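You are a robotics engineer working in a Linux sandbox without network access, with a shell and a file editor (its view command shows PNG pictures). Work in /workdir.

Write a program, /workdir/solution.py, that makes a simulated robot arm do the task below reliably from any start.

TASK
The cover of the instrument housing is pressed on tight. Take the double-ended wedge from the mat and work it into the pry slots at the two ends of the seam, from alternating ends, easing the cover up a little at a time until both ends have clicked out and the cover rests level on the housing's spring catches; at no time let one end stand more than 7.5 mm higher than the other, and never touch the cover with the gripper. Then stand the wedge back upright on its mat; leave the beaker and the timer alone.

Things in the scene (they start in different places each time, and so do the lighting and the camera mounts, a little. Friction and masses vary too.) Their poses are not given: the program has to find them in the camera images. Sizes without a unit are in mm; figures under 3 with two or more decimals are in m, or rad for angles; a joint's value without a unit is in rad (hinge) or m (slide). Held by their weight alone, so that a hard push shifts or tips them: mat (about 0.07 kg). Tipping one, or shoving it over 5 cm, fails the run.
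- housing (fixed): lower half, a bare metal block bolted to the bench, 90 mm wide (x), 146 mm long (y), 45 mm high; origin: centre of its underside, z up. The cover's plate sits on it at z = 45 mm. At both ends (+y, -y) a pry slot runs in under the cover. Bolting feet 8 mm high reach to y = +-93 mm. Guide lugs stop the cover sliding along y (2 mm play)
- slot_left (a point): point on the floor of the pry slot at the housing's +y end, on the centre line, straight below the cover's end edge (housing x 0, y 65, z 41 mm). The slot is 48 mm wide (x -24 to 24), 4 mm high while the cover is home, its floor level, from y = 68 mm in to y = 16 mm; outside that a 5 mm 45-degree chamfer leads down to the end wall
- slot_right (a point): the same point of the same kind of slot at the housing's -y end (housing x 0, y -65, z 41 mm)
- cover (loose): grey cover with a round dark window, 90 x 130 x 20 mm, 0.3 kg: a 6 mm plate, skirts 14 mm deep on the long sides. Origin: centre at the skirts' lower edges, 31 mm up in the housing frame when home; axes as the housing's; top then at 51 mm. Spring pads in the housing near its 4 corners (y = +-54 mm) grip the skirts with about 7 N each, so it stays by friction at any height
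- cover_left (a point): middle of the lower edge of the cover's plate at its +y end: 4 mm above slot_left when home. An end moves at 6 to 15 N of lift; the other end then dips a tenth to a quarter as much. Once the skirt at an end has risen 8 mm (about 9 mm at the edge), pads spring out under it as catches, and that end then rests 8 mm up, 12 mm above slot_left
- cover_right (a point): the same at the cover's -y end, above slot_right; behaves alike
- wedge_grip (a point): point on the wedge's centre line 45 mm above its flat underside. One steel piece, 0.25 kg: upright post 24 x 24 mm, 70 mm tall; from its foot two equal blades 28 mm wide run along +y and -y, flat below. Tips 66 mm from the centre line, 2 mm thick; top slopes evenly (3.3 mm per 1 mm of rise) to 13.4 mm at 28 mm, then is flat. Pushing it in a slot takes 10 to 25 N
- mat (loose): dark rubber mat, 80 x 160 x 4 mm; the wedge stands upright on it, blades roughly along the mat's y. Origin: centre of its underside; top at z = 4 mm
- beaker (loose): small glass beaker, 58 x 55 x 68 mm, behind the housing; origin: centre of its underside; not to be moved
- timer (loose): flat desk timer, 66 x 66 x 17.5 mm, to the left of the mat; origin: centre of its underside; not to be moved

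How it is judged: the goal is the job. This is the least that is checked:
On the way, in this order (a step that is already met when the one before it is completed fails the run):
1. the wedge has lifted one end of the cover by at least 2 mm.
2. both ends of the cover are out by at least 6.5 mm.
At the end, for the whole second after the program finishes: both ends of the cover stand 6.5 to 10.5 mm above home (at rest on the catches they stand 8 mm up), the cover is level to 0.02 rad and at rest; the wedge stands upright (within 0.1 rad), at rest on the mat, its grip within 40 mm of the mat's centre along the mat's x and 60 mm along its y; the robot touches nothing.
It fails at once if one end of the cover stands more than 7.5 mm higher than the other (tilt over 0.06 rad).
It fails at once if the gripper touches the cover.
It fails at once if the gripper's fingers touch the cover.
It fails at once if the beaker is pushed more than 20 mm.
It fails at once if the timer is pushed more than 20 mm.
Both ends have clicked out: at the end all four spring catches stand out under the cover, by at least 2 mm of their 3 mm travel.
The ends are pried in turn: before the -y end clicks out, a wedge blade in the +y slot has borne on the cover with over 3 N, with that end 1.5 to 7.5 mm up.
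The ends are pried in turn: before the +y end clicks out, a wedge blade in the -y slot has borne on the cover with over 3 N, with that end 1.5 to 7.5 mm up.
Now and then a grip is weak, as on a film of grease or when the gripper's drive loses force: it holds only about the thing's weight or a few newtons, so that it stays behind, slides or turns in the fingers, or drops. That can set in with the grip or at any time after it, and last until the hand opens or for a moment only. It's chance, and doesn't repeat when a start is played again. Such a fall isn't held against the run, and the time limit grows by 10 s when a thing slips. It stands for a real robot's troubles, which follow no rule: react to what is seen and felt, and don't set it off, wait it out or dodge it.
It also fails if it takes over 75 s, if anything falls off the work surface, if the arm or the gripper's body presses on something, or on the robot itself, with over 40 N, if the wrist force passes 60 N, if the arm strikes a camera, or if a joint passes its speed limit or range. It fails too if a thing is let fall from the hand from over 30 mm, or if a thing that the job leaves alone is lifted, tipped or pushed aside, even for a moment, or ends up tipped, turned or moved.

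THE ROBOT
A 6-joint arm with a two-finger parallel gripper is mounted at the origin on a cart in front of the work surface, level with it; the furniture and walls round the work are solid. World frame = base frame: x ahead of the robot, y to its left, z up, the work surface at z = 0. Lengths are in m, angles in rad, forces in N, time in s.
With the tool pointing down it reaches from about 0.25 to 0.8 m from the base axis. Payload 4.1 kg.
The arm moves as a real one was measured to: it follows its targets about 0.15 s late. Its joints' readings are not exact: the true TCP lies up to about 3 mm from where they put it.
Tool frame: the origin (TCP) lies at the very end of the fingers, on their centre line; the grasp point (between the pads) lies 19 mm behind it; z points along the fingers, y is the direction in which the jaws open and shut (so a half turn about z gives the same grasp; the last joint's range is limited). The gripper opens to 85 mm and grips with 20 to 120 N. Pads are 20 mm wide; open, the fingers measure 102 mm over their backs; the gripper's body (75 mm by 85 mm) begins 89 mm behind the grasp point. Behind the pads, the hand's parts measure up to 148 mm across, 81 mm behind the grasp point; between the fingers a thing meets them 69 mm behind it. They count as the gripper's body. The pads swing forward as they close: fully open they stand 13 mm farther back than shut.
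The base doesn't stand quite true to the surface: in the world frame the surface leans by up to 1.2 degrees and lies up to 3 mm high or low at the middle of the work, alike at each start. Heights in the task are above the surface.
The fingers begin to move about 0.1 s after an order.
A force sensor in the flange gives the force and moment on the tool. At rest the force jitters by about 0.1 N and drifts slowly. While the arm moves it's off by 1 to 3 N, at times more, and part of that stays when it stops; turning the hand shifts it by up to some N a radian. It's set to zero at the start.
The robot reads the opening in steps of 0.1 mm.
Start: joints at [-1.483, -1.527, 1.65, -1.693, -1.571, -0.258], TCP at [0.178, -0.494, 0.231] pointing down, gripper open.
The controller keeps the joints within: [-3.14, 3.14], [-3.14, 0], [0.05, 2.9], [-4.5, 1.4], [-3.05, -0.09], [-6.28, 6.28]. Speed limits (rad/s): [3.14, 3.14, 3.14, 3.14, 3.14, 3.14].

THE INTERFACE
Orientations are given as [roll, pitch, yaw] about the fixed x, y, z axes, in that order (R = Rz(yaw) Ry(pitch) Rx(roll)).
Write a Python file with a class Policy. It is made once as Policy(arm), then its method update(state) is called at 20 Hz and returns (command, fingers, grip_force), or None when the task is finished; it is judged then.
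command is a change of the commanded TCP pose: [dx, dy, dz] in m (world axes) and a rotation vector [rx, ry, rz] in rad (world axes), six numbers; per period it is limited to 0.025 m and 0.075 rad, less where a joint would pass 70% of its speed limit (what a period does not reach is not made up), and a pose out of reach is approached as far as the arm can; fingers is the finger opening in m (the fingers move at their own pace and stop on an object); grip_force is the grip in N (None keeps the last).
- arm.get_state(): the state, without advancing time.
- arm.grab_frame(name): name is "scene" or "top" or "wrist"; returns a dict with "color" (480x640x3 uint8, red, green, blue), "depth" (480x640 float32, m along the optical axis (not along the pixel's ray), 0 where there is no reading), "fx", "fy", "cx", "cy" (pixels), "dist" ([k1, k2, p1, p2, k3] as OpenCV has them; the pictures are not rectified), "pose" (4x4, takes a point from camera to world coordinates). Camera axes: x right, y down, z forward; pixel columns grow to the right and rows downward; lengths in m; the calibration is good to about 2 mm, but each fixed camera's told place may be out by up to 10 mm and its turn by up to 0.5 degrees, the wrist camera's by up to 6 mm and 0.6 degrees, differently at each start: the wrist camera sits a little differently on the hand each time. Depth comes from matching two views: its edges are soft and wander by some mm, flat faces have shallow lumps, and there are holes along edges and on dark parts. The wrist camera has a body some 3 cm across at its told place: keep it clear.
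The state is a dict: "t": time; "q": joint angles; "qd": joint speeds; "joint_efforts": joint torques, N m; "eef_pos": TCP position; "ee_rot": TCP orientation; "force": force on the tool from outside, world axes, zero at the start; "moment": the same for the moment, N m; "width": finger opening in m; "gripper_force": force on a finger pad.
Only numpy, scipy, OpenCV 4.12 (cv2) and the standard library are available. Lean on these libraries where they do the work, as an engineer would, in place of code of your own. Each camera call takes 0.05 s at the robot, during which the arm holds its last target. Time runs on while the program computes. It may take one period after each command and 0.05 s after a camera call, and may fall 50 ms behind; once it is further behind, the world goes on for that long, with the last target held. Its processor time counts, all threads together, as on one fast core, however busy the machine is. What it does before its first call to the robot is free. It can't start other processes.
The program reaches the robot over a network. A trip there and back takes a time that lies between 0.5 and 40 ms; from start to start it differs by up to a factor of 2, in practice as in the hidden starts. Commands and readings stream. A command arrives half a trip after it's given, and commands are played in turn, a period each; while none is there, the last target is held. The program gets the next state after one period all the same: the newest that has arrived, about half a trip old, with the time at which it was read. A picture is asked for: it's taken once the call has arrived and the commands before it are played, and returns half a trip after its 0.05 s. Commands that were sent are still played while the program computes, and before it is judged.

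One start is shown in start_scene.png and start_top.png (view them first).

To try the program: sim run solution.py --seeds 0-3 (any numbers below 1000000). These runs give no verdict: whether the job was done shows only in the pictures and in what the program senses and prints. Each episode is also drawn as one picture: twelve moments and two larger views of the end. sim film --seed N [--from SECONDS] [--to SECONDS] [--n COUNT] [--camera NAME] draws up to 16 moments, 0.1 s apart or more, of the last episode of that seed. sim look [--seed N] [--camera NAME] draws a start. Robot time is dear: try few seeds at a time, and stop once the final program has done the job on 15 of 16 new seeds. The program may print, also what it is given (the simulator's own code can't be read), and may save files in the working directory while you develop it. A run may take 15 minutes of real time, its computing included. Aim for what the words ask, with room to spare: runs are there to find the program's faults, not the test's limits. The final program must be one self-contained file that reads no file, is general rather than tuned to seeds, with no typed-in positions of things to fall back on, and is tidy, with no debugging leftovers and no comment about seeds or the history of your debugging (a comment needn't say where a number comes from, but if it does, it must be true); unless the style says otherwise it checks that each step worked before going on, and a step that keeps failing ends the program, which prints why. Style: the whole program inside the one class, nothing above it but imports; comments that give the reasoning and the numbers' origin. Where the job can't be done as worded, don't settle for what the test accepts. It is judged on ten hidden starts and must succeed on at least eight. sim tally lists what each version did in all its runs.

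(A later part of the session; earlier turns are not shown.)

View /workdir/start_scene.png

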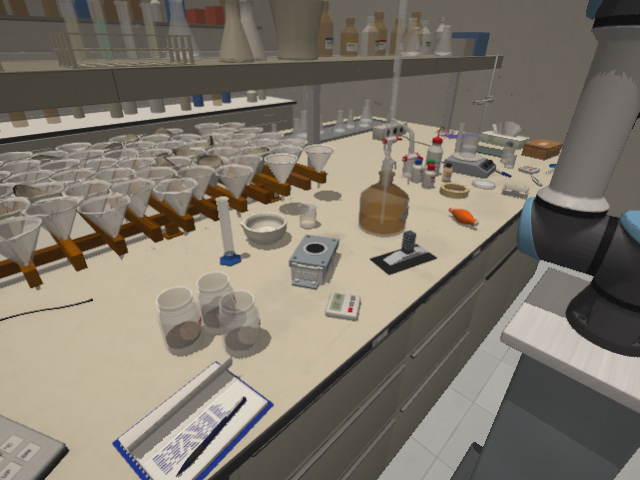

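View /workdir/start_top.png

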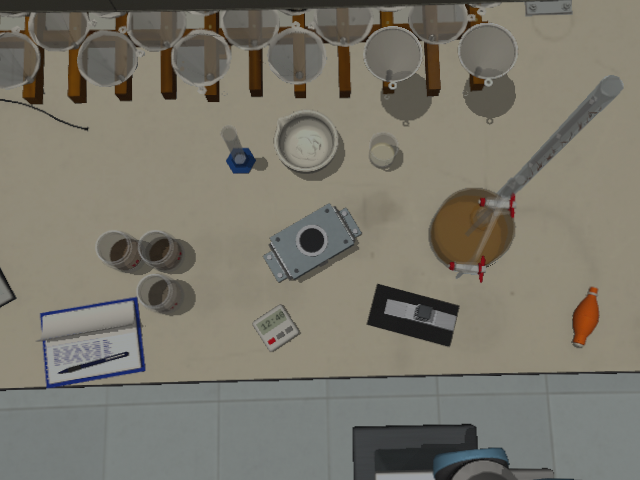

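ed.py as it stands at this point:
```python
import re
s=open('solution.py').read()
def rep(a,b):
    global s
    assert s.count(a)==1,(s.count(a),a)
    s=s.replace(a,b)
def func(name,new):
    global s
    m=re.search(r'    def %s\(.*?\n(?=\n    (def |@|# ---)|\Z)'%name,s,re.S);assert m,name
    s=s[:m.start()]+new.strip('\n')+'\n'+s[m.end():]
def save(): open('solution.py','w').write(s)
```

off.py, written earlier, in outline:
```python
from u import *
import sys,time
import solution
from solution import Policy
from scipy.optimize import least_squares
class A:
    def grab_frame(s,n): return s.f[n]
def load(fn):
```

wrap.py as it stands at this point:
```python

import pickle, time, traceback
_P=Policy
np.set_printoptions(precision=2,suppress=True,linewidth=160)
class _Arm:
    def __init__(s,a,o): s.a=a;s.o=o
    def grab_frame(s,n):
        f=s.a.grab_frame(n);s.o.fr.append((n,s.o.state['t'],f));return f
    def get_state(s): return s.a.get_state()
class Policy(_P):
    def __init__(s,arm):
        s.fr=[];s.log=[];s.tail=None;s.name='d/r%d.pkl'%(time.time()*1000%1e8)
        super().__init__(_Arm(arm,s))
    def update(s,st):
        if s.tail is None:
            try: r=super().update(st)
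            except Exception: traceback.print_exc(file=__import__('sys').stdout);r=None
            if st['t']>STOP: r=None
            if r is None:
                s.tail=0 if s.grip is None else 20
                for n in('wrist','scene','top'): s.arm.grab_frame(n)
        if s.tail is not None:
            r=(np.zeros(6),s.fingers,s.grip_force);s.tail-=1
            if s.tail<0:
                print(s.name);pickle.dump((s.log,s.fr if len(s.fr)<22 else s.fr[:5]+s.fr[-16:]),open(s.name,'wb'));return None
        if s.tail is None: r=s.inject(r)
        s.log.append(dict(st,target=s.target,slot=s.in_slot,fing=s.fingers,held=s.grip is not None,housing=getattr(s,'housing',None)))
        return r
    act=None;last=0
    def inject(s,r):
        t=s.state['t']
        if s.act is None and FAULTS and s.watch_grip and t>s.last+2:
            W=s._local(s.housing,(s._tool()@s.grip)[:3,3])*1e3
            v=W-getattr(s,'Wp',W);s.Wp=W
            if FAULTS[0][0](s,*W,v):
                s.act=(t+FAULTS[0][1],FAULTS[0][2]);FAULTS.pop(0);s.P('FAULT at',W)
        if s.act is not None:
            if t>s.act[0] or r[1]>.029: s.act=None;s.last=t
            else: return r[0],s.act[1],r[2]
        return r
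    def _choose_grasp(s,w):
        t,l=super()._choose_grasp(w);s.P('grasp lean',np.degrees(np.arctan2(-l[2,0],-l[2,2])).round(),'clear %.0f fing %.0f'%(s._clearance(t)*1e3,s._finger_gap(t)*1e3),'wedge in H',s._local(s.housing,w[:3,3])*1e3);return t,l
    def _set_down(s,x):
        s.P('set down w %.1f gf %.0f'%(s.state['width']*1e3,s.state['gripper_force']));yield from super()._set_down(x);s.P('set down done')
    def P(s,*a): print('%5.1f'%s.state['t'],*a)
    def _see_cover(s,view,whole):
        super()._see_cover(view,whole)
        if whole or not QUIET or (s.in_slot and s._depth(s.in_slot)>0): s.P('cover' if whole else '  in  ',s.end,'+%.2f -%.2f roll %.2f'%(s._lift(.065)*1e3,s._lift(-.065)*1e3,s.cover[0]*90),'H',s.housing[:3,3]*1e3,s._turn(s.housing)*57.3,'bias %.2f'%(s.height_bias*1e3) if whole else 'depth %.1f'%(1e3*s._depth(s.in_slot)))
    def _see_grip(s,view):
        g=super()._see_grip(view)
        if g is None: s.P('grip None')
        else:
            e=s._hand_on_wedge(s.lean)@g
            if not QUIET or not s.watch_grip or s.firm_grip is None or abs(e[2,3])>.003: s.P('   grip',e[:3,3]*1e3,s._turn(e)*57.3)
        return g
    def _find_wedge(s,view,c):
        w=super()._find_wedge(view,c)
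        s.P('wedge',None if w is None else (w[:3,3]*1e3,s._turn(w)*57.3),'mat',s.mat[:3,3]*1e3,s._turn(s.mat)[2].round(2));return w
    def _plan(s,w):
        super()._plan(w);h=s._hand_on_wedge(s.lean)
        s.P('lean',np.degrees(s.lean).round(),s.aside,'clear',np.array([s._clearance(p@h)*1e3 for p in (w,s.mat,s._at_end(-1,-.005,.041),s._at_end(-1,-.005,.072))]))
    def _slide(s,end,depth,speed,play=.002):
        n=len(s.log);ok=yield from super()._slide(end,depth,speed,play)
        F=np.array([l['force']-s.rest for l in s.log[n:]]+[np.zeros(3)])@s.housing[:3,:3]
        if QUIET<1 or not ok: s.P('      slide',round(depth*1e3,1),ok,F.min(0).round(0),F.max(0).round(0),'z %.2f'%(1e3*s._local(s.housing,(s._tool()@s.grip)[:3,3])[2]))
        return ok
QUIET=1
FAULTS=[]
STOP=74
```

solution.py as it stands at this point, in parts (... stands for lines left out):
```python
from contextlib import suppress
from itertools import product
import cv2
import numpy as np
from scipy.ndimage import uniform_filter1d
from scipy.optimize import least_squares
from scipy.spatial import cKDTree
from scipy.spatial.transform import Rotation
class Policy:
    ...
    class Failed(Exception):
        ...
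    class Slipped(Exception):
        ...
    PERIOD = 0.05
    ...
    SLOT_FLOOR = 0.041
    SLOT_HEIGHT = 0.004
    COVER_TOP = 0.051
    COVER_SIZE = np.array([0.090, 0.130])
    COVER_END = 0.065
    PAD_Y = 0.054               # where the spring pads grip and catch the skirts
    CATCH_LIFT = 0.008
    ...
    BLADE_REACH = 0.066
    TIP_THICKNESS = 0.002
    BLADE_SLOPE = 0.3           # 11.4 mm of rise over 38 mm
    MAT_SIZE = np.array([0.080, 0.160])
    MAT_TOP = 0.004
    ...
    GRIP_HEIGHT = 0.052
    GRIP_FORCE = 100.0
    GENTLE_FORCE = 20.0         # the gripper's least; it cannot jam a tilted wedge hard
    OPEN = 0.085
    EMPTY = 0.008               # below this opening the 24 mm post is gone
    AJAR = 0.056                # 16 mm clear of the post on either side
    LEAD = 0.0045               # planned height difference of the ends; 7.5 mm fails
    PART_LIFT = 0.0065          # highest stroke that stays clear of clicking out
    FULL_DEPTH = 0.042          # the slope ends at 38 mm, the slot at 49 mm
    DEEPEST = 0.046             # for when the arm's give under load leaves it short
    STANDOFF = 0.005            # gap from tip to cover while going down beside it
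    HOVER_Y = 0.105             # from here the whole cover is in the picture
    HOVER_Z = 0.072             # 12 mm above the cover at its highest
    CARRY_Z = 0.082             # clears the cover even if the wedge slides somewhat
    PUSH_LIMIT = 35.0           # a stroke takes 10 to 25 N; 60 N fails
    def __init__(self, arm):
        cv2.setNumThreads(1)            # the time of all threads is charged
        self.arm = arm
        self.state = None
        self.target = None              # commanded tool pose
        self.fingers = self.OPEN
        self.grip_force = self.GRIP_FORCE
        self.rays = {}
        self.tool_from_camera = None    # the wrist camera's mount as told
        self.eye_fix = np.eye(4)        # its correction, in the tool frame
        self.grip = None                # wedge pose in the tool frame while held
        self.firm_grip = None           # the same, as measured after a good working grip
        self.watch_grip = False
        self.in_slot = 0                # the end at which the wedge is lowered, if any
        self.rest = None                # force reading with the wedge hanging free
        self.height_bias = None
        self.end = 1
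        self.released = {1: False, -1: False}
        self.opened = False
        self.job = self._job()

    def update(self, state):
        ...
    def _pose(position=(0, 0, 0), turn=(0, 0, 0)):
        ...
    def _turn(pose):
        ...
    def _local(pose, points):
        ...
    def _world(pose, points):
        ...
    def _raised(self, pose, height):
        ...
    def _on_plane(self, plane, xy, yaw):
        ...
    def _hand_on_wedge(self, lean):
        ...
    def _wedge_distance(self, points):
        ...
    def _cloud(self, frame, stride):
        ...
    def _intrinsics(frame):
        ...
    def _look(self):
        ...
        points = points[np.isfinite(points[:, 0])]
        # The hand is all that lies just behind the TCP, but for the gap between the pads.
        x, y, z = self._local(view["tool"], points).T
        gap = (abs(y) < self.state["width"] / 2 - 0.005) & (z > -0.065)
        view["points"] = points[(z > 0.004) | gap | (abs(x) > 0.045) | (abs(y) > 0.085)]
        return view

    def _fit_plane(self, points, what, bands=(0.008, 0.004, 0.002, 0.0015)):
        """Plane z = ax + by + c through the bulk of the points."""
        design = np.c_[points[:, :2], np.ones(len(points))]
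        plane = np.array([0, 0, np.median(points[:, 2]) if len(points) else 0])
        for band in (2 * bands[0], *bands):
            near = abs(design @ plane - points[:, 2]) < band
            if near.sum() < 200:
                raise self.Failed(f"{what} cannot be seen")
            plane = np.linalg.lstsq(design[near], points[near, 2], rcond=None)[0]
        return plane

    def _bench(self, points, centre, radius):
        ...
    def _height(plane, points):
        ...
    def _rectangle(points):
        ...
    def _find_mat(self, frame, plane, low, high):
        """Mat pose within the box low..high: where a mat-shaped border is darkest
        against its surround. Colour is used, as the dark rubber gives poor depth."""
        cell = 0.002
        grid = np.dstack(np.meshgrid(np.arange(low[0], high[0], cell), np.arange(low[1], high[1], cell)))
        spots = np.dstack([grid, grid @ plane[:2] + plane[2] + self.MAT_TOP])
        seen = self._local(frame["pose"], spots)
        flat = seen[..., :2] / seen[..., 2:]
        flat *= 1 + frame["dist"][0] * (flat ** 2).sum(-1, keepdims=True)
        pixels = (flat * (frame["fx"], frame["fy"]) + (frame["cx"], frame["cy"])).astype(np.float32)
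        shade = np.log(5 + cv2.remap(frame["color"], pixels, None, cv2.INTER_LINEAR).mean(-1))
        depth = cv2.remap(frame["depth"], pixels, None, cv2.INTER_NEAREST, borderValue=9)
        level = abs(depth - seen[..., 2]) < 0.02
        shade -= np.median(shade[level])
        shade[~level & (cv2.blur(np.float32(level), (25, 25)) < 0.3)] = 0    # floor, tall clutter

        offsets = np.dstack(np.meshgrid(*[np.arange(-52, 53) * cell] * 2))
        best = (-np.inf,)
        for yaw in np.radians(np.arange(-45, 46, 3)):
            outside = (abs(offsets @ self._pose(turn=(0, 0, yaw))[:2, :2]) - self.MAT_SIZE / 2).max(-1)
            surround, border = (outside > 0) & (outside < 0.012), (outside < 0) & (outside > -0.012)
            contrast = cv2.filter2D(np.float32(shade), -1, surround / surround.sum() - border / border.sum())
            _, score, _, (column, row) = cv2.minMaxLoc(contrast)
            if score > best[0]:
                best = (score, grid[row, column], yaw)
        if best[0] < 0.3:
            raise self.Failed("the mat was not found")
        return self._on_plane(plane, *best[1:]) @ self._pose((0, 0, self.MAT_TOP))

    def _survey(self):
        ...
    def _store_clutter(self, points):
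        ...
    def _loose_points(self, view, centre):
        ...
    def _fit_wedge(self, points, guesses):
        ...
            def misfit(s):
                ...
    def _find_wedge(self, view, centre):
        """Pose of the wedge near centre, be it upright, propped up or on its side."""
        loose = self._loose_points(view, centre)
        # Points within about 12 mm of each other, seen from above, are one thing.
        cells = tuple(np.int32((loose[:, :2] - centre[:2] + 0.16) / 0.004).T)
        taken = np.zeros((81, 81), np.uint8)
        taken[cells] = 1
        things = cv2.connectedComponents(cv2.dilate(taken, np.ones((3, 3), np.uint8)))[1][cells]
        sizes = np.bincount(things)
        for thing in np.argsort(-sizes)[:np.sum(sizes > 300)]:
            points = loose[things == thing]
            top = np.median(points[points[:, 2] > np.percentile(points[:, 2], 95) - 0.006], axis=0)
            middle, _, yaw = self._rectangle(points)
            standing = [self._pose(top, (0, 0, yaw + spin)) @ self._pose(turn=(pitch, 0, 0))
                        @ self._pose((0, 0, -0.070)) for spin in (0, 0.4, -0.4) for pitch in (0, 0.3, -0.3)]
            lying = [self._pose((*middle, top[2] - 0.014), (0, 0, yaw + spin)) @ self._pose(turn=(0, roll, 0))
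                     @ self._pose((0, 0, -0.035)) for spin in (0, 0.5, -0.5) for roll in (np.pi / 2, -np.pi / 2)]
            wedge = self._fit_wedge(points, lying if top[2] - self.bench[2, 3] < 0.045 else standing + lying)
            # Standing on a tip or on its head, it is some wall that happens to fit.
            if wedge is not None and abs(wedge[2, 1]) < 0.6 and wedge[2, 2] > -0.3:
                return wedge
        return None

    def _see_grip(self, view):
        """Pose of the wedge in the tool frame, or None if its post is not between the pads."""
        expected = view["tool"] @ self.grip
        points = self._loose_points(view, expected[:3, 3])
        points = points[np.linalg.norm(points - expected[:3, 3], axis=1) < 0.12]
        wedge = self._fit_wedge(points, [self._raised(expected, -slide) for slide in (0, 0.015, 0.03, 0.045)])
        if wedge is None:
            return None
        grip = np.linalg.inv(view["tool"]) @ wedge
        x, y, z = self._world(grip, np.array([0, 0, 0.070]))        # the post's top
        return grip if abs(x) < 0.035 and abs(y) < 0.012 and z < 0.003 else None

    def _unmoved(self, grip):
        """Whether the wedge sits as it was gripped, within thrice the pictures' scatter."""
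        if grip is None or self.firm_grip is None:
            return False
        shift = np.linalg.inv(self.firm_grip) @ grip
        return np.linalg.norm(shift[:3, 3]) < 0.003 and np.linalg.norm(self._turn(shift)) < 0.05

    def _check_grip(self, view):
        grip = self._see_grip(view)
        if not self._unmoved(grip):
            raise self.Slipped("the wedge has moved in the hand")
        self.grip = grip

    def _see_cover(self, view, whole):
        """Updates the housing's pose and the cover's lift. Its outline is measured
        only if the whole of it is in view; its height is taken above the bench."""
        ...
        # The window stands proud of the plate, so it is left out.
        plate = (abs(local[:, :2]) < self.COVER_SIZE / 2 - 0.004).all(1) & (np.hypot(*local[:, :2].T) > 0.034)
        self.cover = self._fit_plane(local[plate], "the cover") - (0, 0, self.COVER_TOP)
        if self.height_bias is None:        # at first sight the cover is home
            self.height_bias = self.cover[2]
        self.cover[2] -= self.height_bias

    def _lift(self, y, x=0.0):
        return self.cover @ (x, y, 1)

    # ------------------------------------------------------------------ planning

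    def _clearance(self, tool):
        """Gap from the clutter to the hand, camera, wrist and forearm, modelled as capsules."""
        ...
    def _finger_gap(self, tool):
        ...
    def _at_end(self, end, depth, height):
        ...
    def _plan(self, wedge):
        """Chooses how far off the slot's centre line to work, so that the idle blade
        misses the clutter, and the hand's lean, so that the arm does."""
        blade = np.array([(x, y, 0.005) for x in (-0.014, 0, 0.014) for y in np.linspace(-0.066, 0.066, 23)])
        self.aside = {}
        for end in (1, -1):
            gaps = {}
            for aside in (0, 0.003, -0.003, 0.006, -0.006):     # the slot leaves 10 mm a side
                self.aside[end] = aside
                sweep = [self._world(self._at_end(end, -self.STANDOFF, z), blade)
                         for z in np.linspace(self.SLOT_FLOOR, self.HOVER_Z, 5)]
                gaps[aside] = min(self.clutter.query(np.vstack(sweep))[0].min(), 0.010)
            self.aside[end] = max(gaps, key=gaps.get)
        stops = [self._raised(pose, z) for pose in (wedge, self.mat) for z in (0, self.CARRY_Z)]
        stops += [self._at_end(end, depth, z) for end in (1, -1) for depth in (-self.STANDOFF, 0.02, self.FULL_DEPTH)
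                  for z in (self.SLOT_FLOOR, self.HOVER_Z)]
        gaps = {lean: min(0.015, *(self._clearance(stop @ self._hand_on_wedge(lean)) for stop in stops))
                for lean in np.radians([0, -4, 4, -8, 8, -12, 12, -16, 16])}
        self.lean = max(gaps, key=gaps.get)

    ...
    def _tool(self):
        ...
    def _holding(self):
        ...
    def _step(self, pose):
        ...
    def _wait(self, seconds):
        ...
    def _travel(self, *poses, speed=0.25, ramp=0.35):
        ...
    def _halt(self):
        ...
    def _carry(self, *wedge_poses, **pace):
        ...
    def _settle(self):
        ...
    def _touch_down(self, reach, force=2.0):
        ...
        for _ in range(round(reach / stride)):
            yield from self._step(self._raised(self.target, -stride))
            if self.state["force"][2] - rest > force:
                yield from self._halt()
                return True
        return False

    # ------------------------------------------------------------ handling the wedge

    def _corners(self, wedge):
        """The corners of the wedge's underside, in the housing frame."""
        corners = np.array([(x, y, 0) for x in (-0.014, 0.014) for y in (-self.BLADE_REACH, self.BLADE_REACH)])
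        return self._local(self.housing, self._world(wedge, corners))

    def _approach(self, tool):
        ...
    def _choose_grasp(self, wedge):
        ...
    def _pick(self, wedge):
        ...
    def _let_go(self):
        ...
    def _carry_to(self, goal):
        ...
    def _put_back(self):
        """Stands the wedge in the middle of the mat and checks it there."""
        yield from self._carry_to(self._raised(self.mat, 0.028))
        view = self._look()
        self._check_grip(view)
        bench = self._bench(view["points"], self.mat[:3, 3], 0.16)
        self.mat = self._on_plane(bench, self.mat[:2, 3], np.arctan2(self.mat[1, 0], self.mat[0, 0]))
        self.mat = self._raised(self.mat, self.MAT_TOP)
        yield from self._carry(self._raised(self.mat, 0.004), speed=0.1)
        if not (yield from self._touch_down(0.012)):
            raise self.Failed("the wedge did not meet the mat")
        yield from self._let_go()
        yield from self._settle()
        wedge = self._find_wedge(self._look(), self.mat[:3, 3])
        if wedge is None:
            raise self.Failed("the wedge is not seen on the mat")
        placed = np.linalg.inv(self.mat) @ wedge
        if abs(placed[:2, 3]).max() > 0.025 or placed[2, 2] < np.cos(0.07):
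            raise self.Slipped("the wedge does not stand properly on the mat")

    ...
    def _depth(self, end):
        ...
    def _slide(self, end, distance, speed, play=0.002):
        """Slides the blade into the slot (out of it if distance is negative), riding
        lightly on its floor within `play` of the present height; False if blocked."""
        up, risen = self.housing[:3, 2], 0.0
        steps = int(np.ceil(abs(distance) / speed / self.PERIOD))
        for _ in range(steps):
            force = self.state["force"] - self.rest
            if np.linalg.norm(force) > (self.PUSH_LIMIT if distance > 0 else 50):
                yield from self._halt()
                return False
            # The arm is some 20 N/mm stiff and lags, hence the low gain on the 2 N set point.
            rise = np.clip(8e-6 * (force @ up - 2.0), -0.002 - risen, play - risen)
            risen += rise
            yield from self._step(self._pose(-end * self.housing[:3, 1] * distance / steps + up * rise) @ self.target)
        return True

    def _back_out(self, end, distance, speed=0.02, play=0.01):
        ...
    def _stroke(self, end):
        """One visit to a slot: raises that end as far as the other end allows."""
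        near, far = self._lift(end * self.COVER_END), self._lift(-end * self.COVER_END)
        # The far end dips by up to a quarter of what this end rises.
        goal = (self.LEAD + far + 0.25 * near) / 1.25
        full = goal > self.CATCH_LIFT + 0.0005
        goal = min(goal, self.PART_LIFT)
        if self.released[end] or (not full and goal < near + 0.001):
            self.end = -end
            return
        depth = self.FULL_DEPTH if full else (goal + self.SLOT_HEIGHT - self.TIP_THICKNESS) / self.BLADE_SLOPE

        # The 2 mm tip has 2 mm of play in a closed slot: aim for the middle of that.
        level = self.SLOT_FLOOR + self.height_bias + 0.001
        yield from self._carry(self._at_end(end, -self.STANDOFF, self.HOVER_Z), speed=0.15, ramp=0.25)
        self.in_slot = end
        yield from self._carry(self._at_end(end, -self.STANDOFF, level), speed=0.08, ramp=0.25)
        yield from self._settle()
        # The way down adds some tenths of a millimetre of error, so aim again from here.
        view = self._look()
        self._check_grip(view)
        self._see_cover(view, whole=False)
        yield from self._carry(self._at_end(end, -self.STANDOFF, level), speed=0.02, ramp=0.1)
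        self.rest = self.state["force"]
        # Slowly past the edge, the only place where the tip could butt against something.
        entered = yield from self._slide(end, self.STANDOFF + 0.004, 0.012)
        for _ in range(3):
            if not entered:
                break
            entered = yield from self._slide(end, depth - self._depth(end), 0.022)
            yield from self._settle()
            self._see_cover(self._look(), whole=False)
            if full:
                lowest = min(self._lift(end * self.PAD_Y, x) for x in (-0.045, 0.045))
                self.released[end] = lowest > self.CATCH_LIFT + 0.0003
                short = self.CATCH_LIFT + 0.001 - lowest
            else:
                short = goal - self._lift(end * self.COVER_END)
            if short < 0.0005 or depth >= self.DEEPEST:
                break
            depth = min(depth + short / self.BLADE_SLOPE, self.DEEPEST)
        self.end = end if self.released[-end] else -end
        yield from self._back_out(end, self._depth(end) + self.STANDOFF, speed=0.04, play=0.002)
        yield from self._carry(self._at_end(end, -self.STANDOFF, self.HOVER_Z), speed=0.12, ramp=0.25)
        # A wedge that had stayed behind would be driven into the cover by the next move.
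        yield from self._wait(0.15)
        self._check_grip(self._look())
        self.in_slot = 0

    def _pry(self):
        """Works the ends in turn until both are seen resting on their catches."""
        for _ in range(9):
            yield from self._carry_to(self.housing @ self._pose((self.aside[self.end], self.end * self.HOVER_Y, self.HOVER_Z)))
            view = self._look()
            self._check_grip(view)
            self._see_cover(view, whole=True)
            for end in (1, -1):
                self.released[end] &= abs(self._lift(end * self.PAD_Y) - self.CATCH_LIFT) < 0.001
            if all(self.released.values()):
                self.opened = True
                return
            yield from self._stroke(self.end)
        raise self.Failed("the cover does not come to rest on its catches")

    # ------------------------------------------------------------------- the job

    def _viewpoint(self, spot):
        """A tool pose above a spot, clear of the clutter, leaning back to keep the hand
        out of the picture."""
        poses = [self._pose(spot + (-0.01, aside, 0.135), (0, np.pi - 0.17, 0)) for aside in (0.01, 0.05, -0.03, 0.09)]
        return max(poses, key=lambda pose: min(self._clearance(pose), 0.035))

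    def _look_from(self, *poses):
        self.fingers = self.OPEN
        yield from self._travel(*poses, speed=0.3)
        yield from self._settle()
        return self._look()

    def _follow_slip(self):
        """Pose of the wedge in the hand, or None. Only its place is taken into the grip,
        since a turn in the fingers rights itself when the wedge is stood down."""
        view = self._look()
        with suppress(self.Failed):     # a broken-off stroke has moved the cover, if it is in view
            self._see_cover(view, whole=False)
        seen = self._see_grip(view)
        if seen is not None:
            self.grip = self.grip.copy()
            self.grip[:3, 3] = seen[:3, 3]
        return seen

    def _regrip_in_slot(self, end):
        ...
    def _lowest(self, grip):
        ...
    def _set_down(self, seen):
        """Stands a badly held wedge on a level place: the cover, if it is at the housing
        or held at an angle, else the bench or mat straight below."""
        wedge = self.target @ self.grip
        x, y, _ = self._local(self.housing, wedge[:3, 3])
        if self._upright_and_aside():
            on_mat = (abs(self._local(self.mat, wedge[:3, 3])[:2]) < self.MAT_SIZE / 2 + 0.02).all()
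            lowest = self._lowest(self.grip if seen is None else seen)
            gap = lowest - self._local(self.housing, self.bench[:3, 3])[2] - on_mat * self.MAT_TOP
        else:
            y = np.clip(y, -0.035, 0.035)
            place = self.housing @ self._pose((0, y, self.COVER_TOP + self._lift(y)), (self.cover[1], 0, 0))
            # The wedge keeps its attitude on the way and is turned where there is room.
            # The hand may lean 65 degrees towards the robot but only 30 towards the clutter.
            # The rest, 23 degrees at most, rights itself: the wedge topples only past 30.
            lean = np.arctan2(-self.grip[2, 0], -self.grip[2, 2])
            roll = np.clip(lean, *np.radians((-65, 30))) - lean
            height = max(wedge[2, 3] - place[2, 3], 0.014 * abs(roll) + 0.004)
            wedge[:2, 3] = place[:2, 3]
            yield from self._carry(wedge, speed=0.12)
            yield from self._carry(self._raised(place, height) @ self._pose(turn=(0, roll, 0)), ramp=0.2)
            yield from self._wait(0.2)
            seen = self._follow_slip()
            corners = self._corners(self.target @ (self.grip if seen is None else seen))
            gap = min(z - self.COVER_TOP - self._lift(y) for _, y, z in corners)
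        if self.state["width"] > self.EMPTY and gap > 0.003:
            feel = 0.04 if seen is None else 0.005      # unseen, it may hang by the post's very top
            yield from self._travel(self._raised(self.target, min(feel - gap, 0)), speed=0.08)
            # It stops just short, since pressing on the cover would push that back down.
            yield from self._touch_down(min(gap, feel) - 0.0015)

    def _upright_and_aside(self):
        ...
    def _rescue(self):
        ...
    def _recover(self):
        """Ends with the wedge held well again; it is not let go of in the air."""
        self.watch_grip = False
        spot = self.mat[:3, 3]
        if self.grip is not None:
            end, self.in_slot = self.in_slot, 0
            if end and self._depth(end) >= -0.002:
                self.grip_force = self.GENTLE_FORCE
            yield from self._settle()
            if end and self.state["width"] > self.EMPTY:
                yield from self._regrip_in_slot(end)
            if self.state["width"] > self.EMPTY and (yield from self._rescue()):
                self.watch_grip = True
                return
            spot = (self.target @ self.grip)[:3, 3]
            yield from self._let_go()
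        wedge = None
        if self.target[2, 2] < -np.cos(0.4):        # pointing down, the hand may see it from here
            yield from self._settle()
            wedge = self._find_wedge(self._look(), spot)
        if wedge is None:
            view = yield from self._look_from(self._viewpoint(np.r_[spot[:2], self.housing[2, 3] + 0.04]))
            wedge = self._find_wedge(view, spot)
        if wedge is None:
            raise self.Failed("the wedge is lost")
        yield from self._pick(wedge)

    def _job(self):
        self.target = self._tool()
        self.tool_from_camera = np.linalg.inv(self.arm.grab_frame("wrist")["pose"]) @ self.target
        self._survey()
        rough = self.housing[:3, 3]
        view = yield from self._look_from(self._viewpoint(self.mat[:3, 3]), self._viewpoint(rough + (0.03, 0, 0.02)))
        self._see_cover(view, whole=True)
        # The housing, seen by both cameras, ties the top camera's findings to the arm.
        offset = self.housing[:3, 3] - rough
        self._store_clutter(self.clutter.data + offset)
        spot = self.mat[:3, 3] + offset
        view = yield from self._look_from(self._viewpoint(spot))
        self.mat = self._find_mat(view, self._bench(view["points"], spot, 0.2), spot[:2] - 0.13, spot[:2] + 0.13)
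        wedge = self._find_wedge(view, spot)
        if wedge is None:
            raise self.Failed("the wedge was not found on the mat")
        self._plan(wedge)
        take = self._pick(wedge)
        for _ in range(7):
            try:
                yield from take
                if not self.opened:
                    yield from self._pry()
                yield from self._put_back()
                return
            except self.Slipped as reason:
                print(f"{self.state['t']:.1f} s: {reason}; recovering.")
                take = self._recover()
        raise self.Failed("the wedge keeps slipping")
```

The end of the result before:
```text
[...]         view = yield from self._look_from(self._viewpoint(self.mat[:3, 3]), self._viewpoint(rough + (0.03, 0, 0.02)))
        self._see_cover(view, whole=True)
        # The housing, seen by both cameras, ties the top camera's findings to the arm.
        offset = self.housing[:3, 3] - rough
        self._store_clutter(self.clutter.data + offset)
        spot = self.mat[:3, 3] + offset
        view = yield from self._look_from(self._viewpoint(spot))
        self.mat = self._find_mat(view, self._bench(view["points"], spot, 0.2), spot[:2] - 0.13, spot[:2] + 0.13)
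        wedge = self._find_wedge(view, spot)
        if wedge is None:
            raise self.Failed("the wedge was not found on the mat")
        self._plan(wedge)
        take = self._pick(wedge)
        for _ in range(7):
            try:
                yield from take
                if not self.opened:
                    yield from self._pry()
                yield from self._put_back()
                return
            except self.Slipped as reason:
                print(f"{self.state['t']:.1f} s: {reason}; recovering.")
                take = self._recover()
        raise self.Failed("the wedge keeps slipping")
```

```bash
cd /workdir; cat > e7.py <<'E'
from ed import *
import ed
a=ed.s.index("        grid = np.dstack(np.meshgrid(np.arange(low[0]");b=ed.s.index("        shade -= np.median")
ed.s=ed.s[:a]+'''        # A plan view of the bench: `to_camera` takes (column, row, 1) to camera coordinates.
        to_xy = np.array([[cell, 0, low[0]], [0, cell, low[1]], [0, 0, 1]])
        to_world = np.vstack([to_xy[:2], plane @ to_xy + (0, 0, self.MAT_TOP), to_xy[2]])
        to_camera = (np.linalg.inv(frame["pose"]) @ to_world)[:3]
        size = [round((b - a) / cell) for a, b in zip(low, high)]
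        maps = cv2.initUndistortRectifyMap(self._intrinsics(frame), frame["dist"], np.linalg.inv(to_camera),
                                           np.eye(3), size, cv2.CV_32FC1)
        shade = np.log(5 + cv2.remap(frame["color"], *maps, cv2.INTER_LINEAR).mean(-1))
        depth = cv2.remap(frame["depth"], *maps, cv2.INTER_NEAREST)
        rows, columns = np.indices(depth.shape)
        level = abs(depth - to_camera[2, 0] * columns - to_camera[2, 1] * rows - to_camera[2, 2]) < 0.02
'''+ed.s[b:]
rep("""            _, score, _, (column, row) = cv2.minMaxLoc(contrast)
""","""            _, score, _, peak = cv2.minMaxLoc(contrast)
""")
rep("(score, grid[row, column], yaw)","(score, to_xy[:2] @ (*peak, 1), yaw)")
rep("        if best[0] < 0.3:\n","        if best[0] < 0.3:       # log contrast: it must be at least a quarter darker\n")
rep("""    def _fit_plane(self, points, what, bands=(0.008, 0.004, 0.002, 0.0015)):
        \"\"\"Plane z = ax + by + c through the bulk of the points.\"\"\"""","""    def _retry(self, measure):
        \"\"\"Runs a measurement, with fresh pictures if it fails; the third failure stands.\"\"\"
        for _ in range(2):
            with suppress(self.Failed):
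                return measure()
        return measure()

    def _fit_plane(self, points, what):
        \"\"\"Plane z = ax + by + c through the bulk of the points, in ever narrower bands.\"\"\"""")
rep("for band in (2 * bands[0], *bands):","for band in (0.016, 0.008, 0.004, 0.002, 0.0015):")
rep("""    def _check_grip(self, view):
        grip = self._see_grip(view)
""","""    def _check_grip(self, view):
        \"\"\"Refreshes the grip from a picture, or reports a slip.\"\"\"
        grip = self._see_grip(view)
""")
rep("as it was gripped, within thrice the pictures' scatter.","as it was gripped; the pictures scatter by up to 1 mm.")
rep("""    def _lift(self, y, x=0.0):
""","""    def _see_work(self, whole):
        \"\"\"Measures wedge and cover in one picture.\"\"\"
        def measure():
            view = self._look()
            self._check_grip(view)
            self._see_cover(view, whole)
        self._retry(measure)

    def _lift(self, y, x=0.0):
        \"\"\"How far the cover stands above home at that place of the housing.\"\"\"
""")
rep("""        view = self._look()
        self._check_grip(view)
        self._see_cover(view, whole=False)
""","""        self._see_work(whole=False)
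""")
rep("""            yield from self._carry_to(self.housing @ self._pose((self.aside[self.end], self.end * self.HOVER_Y, self.HOVER_Z)))
            view = self._look()
            self._check_grip(view)
            self._see_cover(view, whole=True)
            for end in (1, -1):
""","""            hover = self._pose((self.aside[self.end], self.end * self.HOVER_Y, self.HOVER_Z))
            yield from self._carry_to(self.housing @ hover)
            self._see_work(whole=True)
            # An end that has clicked out has dropped back from the wedge onto its catches.
            for end in (1, -1):
""")
rep("            self._see_cover(self._look(), whole=False)\n","            self._retry(lambda: self._see_cover(self._look(), whole=False))\n")
rep("""        for _ in range(3):
            if not entered:
""","""        # The arm gives some mm under the push, so the first go falls short and is made up by sight.
        for _ in range(3):
            if not entered:
""")
rep("""            if full:
                lowest""","""            if full:        # both corners must pass their catches, by about 1 mm if the wedge allows
                lowest""")
rep('raise self.Failed("the wedge did not meet the mat")','raise self.Slipped("the wedge did not meet the mat")')
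rep("""        wedge = self._find_wedge(self._look(), self.mat[:3, 3])
        if wedge is None:
            raise self.Failed("the wedge is not seen on the mat")
""","""        wedge = self._retry(lambda: self._find_wedge(self._look(), self.mat[:3, 3]))
""")
rep("""                return wedge
        return None
""","""                return wedge
        raise self.Failed("the wedge was not found")
""")
rep("""            wedge = self._find_wedge(self._look(), spot)
        if wedge is None:
            view = yield from self._look_from(self._viewpoint(np.r_[spot[:2], self.housing[2, 3] + 0.04]))
            wedge = self._find_wedge(view, spot)
        if wedge is None:
            raise self.Failed("the wedge is lost")
""","""            with suppress(self.Failed):
                wedge = self._find_wedge(self._look(), spot)
        if wedge is None:
            yield from self._go_to_view(np.r_[spot[:2], self.housing[2, 3] + 0.04])
            wedge = self._retry(lambda: self._find_wedge(self._look(), spot))
""")
func('_look_from','''
    def _go_to_view(self, *spots):
        """Passes over the spots and comes to rest with the last one in view."""
        self.fingers = self.OPEN
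        yield from self._travel(*map(self._viewpoint, spots), speed=0.3)
        yield from self._settle()
''')
a=ed.s.index("        self._survey()\n");b=ed.s.index("        take = self._pick(wedge)")
ed.s=ed.s[:a]+'''        self._retry(self._survey)
        rough = self.housing[:3, 3]
        yield from self._go_to_view(self.mat[:3, 3], rough + (0.03, 0, 0.02))
        self._retry(lambda: self._see_cover(self._look(), whole=True))
        # The housing, seen by both cameras, ties the top camera's findings to the arm.
        offset = self.housing[:3, 3] - rough
        self._store_clutter(self.clutter.data + offset)
        spot = self.mat[:3, 3] + offset
        yield from self._go_to_view(spot)
        self.mat, wedge = self._retry(lambda: self._see_mat_and_wedge(spot))
        self._plan(wedge)
'''+ed.s[b:]
rep("""    def _see_grip(self, view):""","""    def _see_mat_and_wedge(self, spot):
        view = self._look()
        plane = self._bench(view["points"], spot, 0.2)
        return self._find_mat(view, plane, spot[:2] - 0.13, spot[:2] + 0.13), self._find_wedge(view, spot)

    def _see_grip(self, view):""")
rep("x, y, _ = self._local(self.housing, wedge[:3, 3])\n        if self._upright_and_aside():","if self._upright_and_aside():")
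rep("            y = np.clip(y, -0.035, 0.035)\n","            y = np.clip(self._local(self.housing, wedge[:3, 3])[1], -0.035, 0.035)\n")
rep("gap = min(z - self.COVER_TOP - self._lift(y) for _, y, z in corners)","gap = min(corner[2] - self.COVER_TOP - self._lift(corner[1]) for corner in corners)")
rep("The arm is some 20 N/mm stiff","The arm is 10 to 25 N/mm stiff")
rep('''"""Ends with the wedge held well again; it is not let go of in the air."""''','''"""Ends with the wedge held well again. The hand opens only once the wedge is
        stood down, borne by something or gone."""''')
a=ed.s.index("        self.rays = {}\n");b=ed.s.index("        self.job = self._job()")
ed.s=ed.s[:a]+'''
        self.rays = {}                  # undistorted pixel rays, per camera
        self.tool_from_camera = None    # the wrist camera's mount as told
        self.eye_fix = np.eye(4)        # its correction, in the tool frame
        self.housing = None             # poses: the housing, the mat's top, the bench by the wedge
        self.mat = None
        self.bench = None
        self.cover = None               # the cover's lift, as a plane over the housing
        self.height_bias = None         # what the camera reads as lift with the cover home
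        self.clutter = None             # search trees of everything that is to be left alone
        self.footprints = None
        self.lean = 0.0                 # of the hand in the working grip; positive is away from the robot
        self.aside = {}                 # offset from the slot's centre line, per end

        self.grip = None                # wedge pose in the tool frame while held
        self.firm_grip = None           # the same, as measured after a good working grip
        self.watch_grip = False
        self.in_slot = 0                # the end at which the wedge is lowered, if any
        self.rest = None                # force reading before a slide
        self.end = 1                    # the end to work next
        self.released = {1: False, -1: False}
        self.opened = False
'''+ed.s[b:]
rep("        self.aside = {}\n        for end","        for end")
rep("    # ------------------------------------------------------------------- the job\n\n","@@JOB@@")
a=ed.s.index("@@JOB@@");b=ed.s.index("    def _follow_slip")
views=ed.s[a+7:b];ed.s=ed.s[:a]+"    # ------------------------------------------------------------------ recovery\n\n"+ed.s[b:]
rep("    # ------------------------------------------------------------ handling the wedge\n",views+"    # -------------------------------------------------------- handling the wedge\n")
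rep("    def _job(self):","    # ------------------------------------------------------------------- the job\n\n    def _job(self):")
save()
w=open('wrap.py').read()
w=w.replace("STOP=74","STOP=90").replace("s.fr if len(s.fr)<22 else s.fr[:5]+s.fr[-16:]","s.fr[:5]+s.fr[-8:]")
open('wrap.py','w').write(w)
E
python3 e7.py; awk 'length>120' solution.py; sed -n '300,680p' solution.py
```

```bash
cd /workdir; cat > a4.py <<'E'
from off import *
np.set_printoptions(precision=1)
for fn in sys.argv[1:]:
    try:p,view,log,fr=load(fn)
    except Exception as e:print(fn,e);continue
    r=p.housing[:3,3].copy();H=[l['housing'] for l in log if l['t']>5.2][0];p._store_clutter(p.clutter.data+H[:3,3]-r)
    c=[]
    for l in log[::2]:
        p.state=l;c.append(p._clearance(p._tool()))
    i=np.argmin(c);print(fn,'mat',p.mat[:3,3]*1e3,round(p._turn(p.mat)[2],2),'min clear %.0f at %.1f'%(c[i]*1e3,log[2*i]['t']),log[2*i]['eef_pos']*1e3)
E
python3 a4.py d/r19674710.pkl d/r19897062.pkl d/r20158919.pkl d/r20359802.pkl
```

```text
        return points[(points[:, 2] < 0.2) & np.isinf(self.footprints.query(points[:, :2], distance_upper_bound=0.01)[0])]
            local = self._local(guess, points)
            step = np.zeros(6)

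            def misfit(s):
                return 1000 * self._wedge_distance(self._local(self._pose(s[:3], s[3:]), local))

            for scale in (4.0, 0.7):        # mm: first pull in, then ignore strays
                step = least_squares(misfit, step, loss="cauchy", f_scale=scale, max_nfev=15,
                                     x_scale=[0.01] * 3 + [0.2] * 3, ftol=1e-3).x
            share = np.mean(abs(misfit(step)) < 1.5)
            if np.linalg.norm(step[3:]) > 0.7:      # it has taken a blade for the post
                continue
            if share > best_share:
                best, best_share = guess @ self._pose(step[:3], step[3:]), share
            if share > 0.9:
                break
        return best

    def _find_wedge(self, view, centre):
        """Pose of the wedge near centre, be it upright, propped up or on its side."""
        loose = self._loose_points(view, centre)
        # Points within about 12 mm of each other, seen from above, are one thing.
        cells = tuple(np.int32((loose[:, :2] - centre[:2] + 0.16) / 0.004).T)
        taken = np.zeros((81, 81), np.uint8)
        taken[cells] = 1
        things = cv2.connectedComponents(cv2.dilate(taken, np.ones((3, 3), np.uint8)))[1][cells]
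        sizes = np.bincount(things)
        for thing in np.argsort(-sizes)[:np.sum(sizes > 300)]:
            points = loose[things == thing]
            top = np.median(points[points[:, 2] > np.percentile(points[:, 2], 95) - 0.006], axis=0)
            middle, _, yaw = self._rectangle(points)
            standing = [self._pose(top, (0, 0, yaw + spin)) @ self._pose(turn=(pitch, 0, 0))
                        @ self._pose((0, 0, -0.070)) for spin in (0, 0.4, -0.4) for pitch in (0, 0.3, -0.3)]
            lying = [self._pose((*middle, top[2] - 0.014), (0, 0, yaw + spin)) @ self._pose(turn=(0, roll, 0))
                     @ self._pose((0, 0, -0.035)) for spin in (0, 0.5, -0.5) for roll in (np.pi / 2, -np.pi / 2)]
            wedge = self._fit_wedge(points, lying if top[2] - self.bench[2, 3] < 0.045 else standing + lying)
            # Standing on a tip or on its head, it is some wall that happens to fit.
            if wedge is not None and abs(wedge[2, 1]) < 0.6 and wedge[2, 2] > -0.3:
                return wedge
        raise self.Failed("the wedge was not found")

    def _see_mat_and_wedge(self, spot):
        view = self._look()
        plane = self._bench(view["points"], spot, 0.2)
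        return self._find_mat(view, plane, spot[:2] - 0.13, spot[:2] + 0.13), self._find_wedge(view, spot)

    def _see_grip(self, view):
        """Pose of the wedge in the tool frame, or None if its post is not between the pads."""
        expected = view["tool"] @ self.grip
        points = self._loose_points(view, expected[:3, 3])
        points = points[np.linalg.norm(points - expected[:3, 3], axis=1) < 0.12]
        wedge = self._fit_wedge(points, [self._raised(expected, -slide) for slide in (0, 0.015, 0.03, 0.045)])
        if wedge is None:
            return None
        grip = np.linalg.inv(view["tool"]) @ wedge
        x, y, z = self._world(grip, np.array([0, 0, 0.070]))        # the post's top
        return grip if abs(x) < 0.035 and abs(y) < 0.012 and z < 0.003 else None

    def _unmoved(self, grip):
        """Whether the wedge sits as it was gripped; the pictures scatter by up to 1 mm."""
        if grip is None or self.firm_grip is None:
            return False
        shift = np.linalg.inv(self.firm_grip) @ grip
        return np.linalg.norm(shift[:3, 3]) < 0.003 and np.linalg.norm(self._turn(shift)) < 0.05

    def _check_grip(self, view):
        """Refreshes the grip from a picture, or reports a slip."""
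        grip = self._see_grip(view)
        if not self._unmoved(grip):
            raise self.Slipped("the wedge has moved in the hand")
        self.grip = grip

    def _see_cover(self, view, whole):
        """Updates the housing's pose and the cover's lift. Its outline is measured
        only if the whole of it is in view; its height is taken above the bench."""
        bench = self._bench(view["points"], self.housing[:3, 3], 0.16)
        points = view["points"][abs(self._height(bench, view["points"]) - self.COVER_TOP - 0.005) < 0.008]
        centre = self.housing[:2, 3]
        yaw = np.arctan2(self.housing[1, 0], self.housing[0, 0])
        local = self._local(self.housing, points)
        if whole:
            near = points[(abs(local[:, :2]) < self.COVER_SIZE / 2 + 0.025).all(1)]
            face = near[abs(self._height(self._fit_plane(near, "the cover"), near)) < 0.0015]
            face = face[cKDTree(face).query(face, 10)[0][:, -1] < 0.006]       # no lone specks
            middle, size, yaw = self._rectangle(face)
            if abs(size + 0.002 - self.COVER_SIZE).max() > 0.006:       # soft edges cost some 2 mm
                raise self.Failed("the cover's outline was not recognised")
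            centre = middle + bench[:2] * self.COVER_TOP        # straight down the bench's normal
        self.housing = self._on_plane(bench, centre, yaw)
        local = self._local(self.housing, points)
        # The window stands proud of the plate, so it is left out.
        plate = (abs(local[:, :2]) < self.COVER_SIZE / 2 - 0.004).all(1) & (np.hypot(*local[:, :2].T) > 0.034)
        self.cover = self._fit_plane(local[plate], "the cover") - (0, 0, self.COVER_TOP)
        if self.height_bias is None:        # at first sight the cover is home
            self.height_bias = self.cover[2]
        self.cover[2] -= self.height_bias

    def _see_work(self, whole):
        """Measures wedge and cover in one picture."""
        def measure():
            view = self._look()
            self._check_grip(view)
            self._see_cover(view, whole)
        self._retry(measure)

    def _lift(self, y, x=0.0):
        """How far the cover stands above home at that place of the housing."""
        return self.cover @ (x, y, 1)

    # ------------------------------------------------------------------ planning

    def _clearance(self, tool):
        """Gap from the clutter to the hand, camera, wrist and forearm, modelled as capsules."""
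        tcp, across, along = tool[:3, 3], tool[:3, 1], tool[:3, 2]
        # UR5e dimensions: with this hand the wrist's centre is 308 mm behind the TCP; the
        # first wrist joint is 100 mm further in, and the forearm ends 133 mm to its right.
        wrist = tcp - 0.308 * along
        base = np.arctan2(wrist[1], wrist[0]) - np.arcsin(0.133 / np.hypot(*wrist[:2]))
        left = np.array([-np.sin(base), np.cos(base), 0])
        inward = np.cross(left, along)
        joint = wrist + 0.100 * inward / np.linalg.norm(inward)
        cuff = joint - 0.133 * left
        # The elbow closes the triangle of shoulder (163 mm up), upper arm (425) and forearm (392).
        chord = (0, 0, 0.163) - cuff
        span = np.linalg.norm(chord)
        bend = np.arccos(np.clip((span ** 2 + 0.392 ** 2 - 0.425 ** 2) / (2 * span * 0.392), -1, 1))
        elbow = cuff + Rotation.from_rotvec(bend * left).apply(chord) * 0.392 / span
        palm = tcp - 0.1 * along
        camera = (tool @ np.linalg.inv(self.tool_from_camera))[:3, 3]
        links = [(palm - 0.055 * across, palm + 0.055 * across, 0.02), (camera, camera, 0.02),
                 (palm, wrist - 0.02 * along, 0.042), (wrist, joint, 0.042), (joint, cuff - 0.017 * left, 0.04),
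                 (cuff, elbow, 0.038)]
        return min(self.clutter.query(np.linspace(a, b, 16), distance_upper_bound=0.1)[0].min() - radius
                   for a, b, radius in links)

    def _finger_gap(self, tool):
        """Gap from the half-open fingers to the housing with its cover up."""
        fingers = np.array([(0, y, z) for y in (-0.035, 0, 0.035) for z in (-0.01, -0.03, -0.06)])
        spots = abs(self._local(self.housing, self._world(tool, fingers)))
        return np.linalg.norm(np.maximum(spots - (0.047, 0.073, 0.061), 0), axis=1).min() - 0.013

    def _at_end(self, end, depth, height):
        """Wedge pose with its tip `depth` in under the cover's edge at that end."""
        return self.housing @ self._pose((self.aside[end], end * (self.COVER_END + self.BLADE_REACH - depth), height))

    def _plan(self, wedge):
        """Chooses how far off the slot's centre line to work, so that the idle blade
        misses the clutter, and the hand's lean, so that the arm does."""
        blade = np.array([(x, y, 0.005) for x in (-0.014, 0, 0.014) for y in np.linspace(-0.066, 0.066, 23)])
        for end in (1, -1):
            gaps = {}
            for aside in (0, 0.003, -0.003, 0.006, -0.006):     # the slot leaves 10 mm a side
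                self.aside[end] = aside
                sweep = [self._world(self._at_end(end, -self.STANDOFF, z), blade)
                         for z in np.linspace(self.SLOT_FLOOR, self.HOVER_Z, 5)]
                gaps[aside] = min(self.clutter.query(np.vstack(sweep))[0].min(), 0.010)
            self.aside[end] = max(gaps, key=gaps.get)
        stops = [self._raised(pose, z) for pose in (wedge, self.mat) for z in (0, self.CARRY_Z)]
        stops += [self._at_end(end, depth, z) for end in (1, -1) for depth in (-self.STANDOFF, 0.02, self.FULL_DEPTH)
                  for z in (self.SLOT_FLOOR, self.HOVER_Z)]
        gaps = {lean: min(0.015, *(self._clearance(stop @ self._hand_on_wedge(lean)) for stop in stops))
                for lean in np.radians([0, -4, 4, -8, 8, -12, 12, -16, 16])}
        self.lean = max(gaps, key=gaps.get)

    # -------------------------------------------------------------------- motion

    def _tool(self):
        """The tool's measured pose."""
        return self._pose(self.state["eef_pos"], Rotation.from_euler("xyz", self.state["ee_rot"]).as_rotvec())

    def _holding(self):
        """The pads are on the post (24 mm, less their squeeze) with most of their force."""
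        return 0.016 < self.state["width"] < 0.026 and self.state["gripper_force"] > 0.5 * self.grip_force

    def _step(self, pose):
        command = np.r_[pose[:3, 3] - self.target[:3, 3], self._turn(pose @ np.linalg.inv(self.target))]
        self.target = pose
        yield command
        if self.watch_grip and not self._holding():
            raise self.Slipped("the grip has given way")

    def _wait(self, seconds):
        for _ in range(round(seconds / self.PERIOD)):
            yield from self._step(self.target)

    def _travel(self, *poses, speed=0.25, ramp=0.35):
        """Moves the tool through the poses. A running mean over `ramp` seconds gives
        even acceleration and rounds the corners."""
        start, force = self.target, self.state["force"]
        knots = np.array([np.r_[p[:3, 3], self._turn(p @ start.T)] for p in (start, *poses)])
        legs = np.diff(knots, axis=0)
        spans = np.maximum(np.linalg.norm(legs[:, :3], axis=1) / speed, np.linalg.norm(legs[:, 3:], axis=1) / 0.9)
        times = np.r_[0, np.cumsum(spans + 1e-6)]
        if times[-1] < 1e-4:
            return
        half = round(ramp / self.PERIOD) // 2
        ticks = np.arange(1 - half, np.ceil(times[-1] / self.PERIOD) + half + 1) * self.PERIOD
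        path = np.array([np.interp(ticks, times, column) for column in knots.T]).T
        for point in uniform_filter1d(path, 2 * half + 1, axis=0, mode="nearest"):
            pose = self._pose(turn=point[3:]) @ start
            pose[:3, 3] = point[:3]
            yield from self._step(pose)
            # A moving sensor errs by a few newtons; far more means the load has met something.
            if self.grip is not None and np.linalg.norm(self.state["force"] - force) > 20:
                yield from self._halt()
                raise self.Slipped("the wedge has run into something")

    def _halt(self):
        """The target runs ahead of the arm; this takes that lead back."""
        lead = self.target[:3, 3] - self.state["eef_pos"]
        steps = int(np.linalg.norm(lead) / 0.02) + 1
        for _ in range(steps):
            yield from self._step(self._pose(-lead / steps) @ self.target)

    def _carry(self, *wedge_poses, **pace):
        yield from self._travel(*[pose @ np.linalg.inv(self.grip) for pose in wedge_poses], **pace)

    def _settle(self):
        yield from self._wait(0.3)      # twice the arm's lag

    def _touch_down(self, reach, force=2.0):
        """Lowers the hand until it bears on something; False if it never does."""
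        yield from self._settle()
        rest = self.state["force"][2]       # the sensor's zero wanders, so it is taken afresh
        stride = 0.014 * self.PERIOD        # slow enough for the arm's lag to add some 20 N at most
        for _ in range(round(reach / stride)):
            yield from self._step(self._raised(self.target, -stride))
            if self.state["force"][2] - rest > force:
                yield from self._halt()
                return True
        return False

    def _viewpoint(self, spot):
        """A tool pose above a spot, clear of the clutter, leaning back to keep the hand
        out of the picture."""
        poses = [self._pose(spot + (-0.01, aside, 0.135), (0, np.pi - 0.17, 0)) for aside in (0.01, 0.05, -0.03, 0.09)]
        return max(poses, key=lambda pose: min(self._clearance(pose), 0.035))

    def _go_to_view(self, *spots):
        """Passes over the spots and comes to rest with the last one in view."""
        self.fingers = self.OPEN
        yield from self._travel(*map(self._viewpoint, spots), speed=0.3)
        yield from self._settle()

    # -------------------------------------------------------- handling the wedge

    def _corners(self, wedge):
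        """The corners of the wedge's underside, in the housing frame."""
        corners = np.array([(x, y, 0) for x in (-0.014, 0.014) for y in (-self.BLADE_REACH, self.BLADE_REACH)])
        return self._local(self.housing, self._world(wedge, corners))

    def _approach(self, tool):
        """Tool poses on the way to a grasp; the last is 50 mm back along the fingers."""
        above = tool @ self._pose((0, 0, -0.05))
        if tool[:3, 2] @ self._hand_on_wedge(self.lean)[:3, 2] > np.cos(0.17):
            return [above]
        # The hand turns to an unusual attitude over the housing, where there is room,
        # and crosses from there above both the cover and the post.
        turned = tool.copy()
        turned[:3, 3] = self.housing[:3, 3] + (-0.04, 0, 0.15)
        return [turned, self._raised(above, max(0.02, self.housing[2, 3] + 0.085 - above[2, 3])), above]

    def _choose_grasp(self, wedge):
        """Tool pose on the post, and the grip that will result: the working grip if there
        is room for it, else the nearest that fits. A pitch that the hand does not follow
        is squared by the pads; gripping off centre keeps the fingers from a wall."""
        post = self._pose((0, 0, self.GRIP_HEIGHT))
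        pitch, roll = np.arcsin(wedge[2, 1]), np.arctan2(-wedge[2, 0], wedge[2, 2])
        leans = [lean for lean in np.r_[self.lean, np.radians(np.arange(-88, 49, 8))]
                 if abs(roll + lean) < np.radians(50)]      # any flatter and the wrist nears the bench
        leans.sort(key=lambda lean: abs(lean - self.lean))
        best = (0.002, None, None)
        for unfollowed, lean, off_centre in product((0, pitch / 2, pitch), leans, (0, -0.007, 0.007)):
            squared = wedge @ post @ self._pose(turn=(-unfollowed, 0, 0)) @ np.linalg.inv(post)
            hand = self._pose((off_centre, 0, 0)) @ self._hand_on_wedge(lean)
            # On a lying post the TCP stops 13 mm above the bench, the pads' corners about 5.
            height = (squared @ hand)[2, 3] - self.bench[2, 3]
            hand = hand @ self._pose((0, 0, min(height - 0.013, 0) / np.cos(roll + lean)))
            tool = squared @ hand
            gap = self._finger_gap(tool)
            for pose in (tool, self._raised(tool, 0.06), *self._approach(tool)):
                if gap > best[0]:
                    gap = min(gap, self._clearance(pose))
            if gap > best[0]:
                best = (gap, tool, np.linalg.inv(hand))
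                if gap > (0.004 if lean == self.lean else 0.012):
                    break
        if best[1] is None:
            raise self.Failed("there is no room to grip the wedge where it lies")
        return best[1:]

    def _pick(self, wedge):
        """Grips the wedge, lifts it and measures how it sits in the hand."""
        if wedge[1, 1] < 0:     # either blade will do; this keeps the camera on the robot's side
            wedge = wedge @ self._pose(turn=(0, 0, np.pi))
        tool, grip = self._choose_grasp(wedge)
        self.fingers, self.grip_force = self.AJAR, self.GENTLE_FORCE
        for pose in self._approach(tool):
            yield from self._travel(pose)
        yield from self._travel(tool, speed=0.12)
        yield from self._wait(0.1)
        self.rest = self.state["force"]
        self.fingers = 0.0
        yield from self._wait(0.5)
        self.grip, self.firm_grip = grip, None
        # A wedge that fell with its tip in a slot must come out before it can go up.
        x, y, z = min(self._corners(wedge), key=lambda corner: abs(corner[1]))
        if abs(x) < 0.03 and abs(y) < self.COVER_END + 0.003 and z < 0.048:
            yield from self._back_out(np.sign(y), self.COVER_END + self.STANDOFF - abs(y))
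        yield from self._travel(self._raised(self.target, 0.02), speed=0.08)
        self.grip_force = self.GRIP_FORCE
        yield from self._settle()
        self.watch_grip = True
        seen = self._see_grip(self._look())
        if seen is None:
            raise self.Slipped("the wedge did not come with the hand")
        error = self._hand_on_wedge(self.lean) @ seen
        if abs(error[2, 3]) > 0.006 or np.linalg.norm(self._turn(error)) > 0.06 or not self._holding():
            raise self.Slipped("the wedge is not in the working grip")
        # The pads centre the post and square it to the jaws' axis, so whatever else
        # the camera reports in those respects is its own mounting error.
        true = self._pose(turn=np.cross(seen[:3, 1], (0, 1, 0))) @ seen
        true[:3, 3] = seen[:3, 3] * (1, 0, 1)
        self.eye_fix = true @ np.linalg.inv(seen) @ self.eye_fix
        self.grip = self.firm_grip = true

    def _let_go(self):
        self.watch_grip = False
        self.fingers = self.AJAR
        yield from self._wait(0.45)
        self.grip = None
        yield from self._travel(self.target @ self._pose((0, 0, -0.06)), speed=0.15)

    def _carry_to(self, goal):
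        """Carries the wedge to a pose over the mat or the cover, staying low near the mat,
        where a wedge that slips out then has little way to fall."""
        wedge = self.target @ self.grip
        (x, _, z), goal_x = self._local(self.housing, wedge[:3, 3]), self._local(self.housing, goal[:3, 3])[0]
        on_mat = abs(self._local(self.mat, wedge[:3, 3])[:2]).max() < 0.04
        if not on_mat and z < self.HOVER_Z - 0.005:
            level = wedge @ self._pose(turn=(-np.arcsin(wedge[2, 1]), 0, 0))
            yield from self._carry(self._raised(level, self.CARRY_Z - z))
        # The housing's long side is crossed near its middle, away from the clutter at its ends.
        before, over = [self.housing @ self._pose((across, -0.025, self.CARRY_Z)) for across in (-0.10, 0)]
        if goal_x < -0.06:
            route = [over, before] if x > -0.06 else []
        else:
            route = [before, over] if on_mat else [over] if abs(x) > 0.03 else []
        yield from self._carry(*route, goal)
        yield from self._settle()

    def _put_back(self):
        """Stands the wedge in the middle of the mat and checks it there."""
        yield from self._carry_to(self._raised(self.mat, 0.028))
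        view = self._look()
        self._check_grip(view)
        bench = self._bench(view["points"], self.mat[:3, 3], 0.16)
        self.mat = self._on_plane(bench, self.mat[:2, 3], np.arctan2(self.mat[1, 0], self.mat[0, 0]))
        self.mat = self._raised(self.mat, self.MAT_TOP)
        yield from self._carry(self._raised(self.mat, 0.004), speed=0.1)
        if not (yield from self._touch_down(0.012)):
            raise self.Slipped("the wedge did not meet the mat")
        yield from self._let_go()
        yield from self._settle()
        wedge = self._retry(lambda: self._find_wedge(self._look(), self.mat[:3, 3]))
        placed = np.linalg.inv(self.mat) @ wedge
        if abs(placed[:2, 3]).max() > 0.025 or placed[2, 2] < np.cos(0.07):
            raise self.Slipped("the wedge does not stand properly on the mat")

    # -------------------------------------------------------------------- prying

    def _depth(self, end):
        """How far the tip is in under the cover's edge."""
        return self.COVER_END + self.BLADE_REACH - end * self._local(self.housing, (self.target @ self.grip)[:3, 3])[1]

    def _slide(self, end, distance, speed, play=0.002):
        """Slides the blade into the slot (out of it if distance is negative), riding
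        lightly on its floor within `play` of the present height; False if blocked."""
        up, risen = self.housing[:3, 2], 0.0
        steps = int(np.ceil(abs(distance) / speed / self.PERIOD))
        for _ in range(steps):
```

```text
d/r19674710.pkl mat [442.   76.   10.1] 0.21 min clear 10 at 27.8 [623.8 112.9  73.2]
d/r19897062.pkl mat [430.   99.9  13.3] -0.16 min clear 15 at 50.1 [640.8 180.4  79.8]
d/r20158919.pkl mat [446.  101.9   4. ] -0.1 min clear 13 at 34.0 [623.1 159.2  78.7]
d/r20359802.pkl mat [432.   85.9  -1.2] 0.0 min clear 19 at 0.8 [ 178.1 -493.7  231.1]
```

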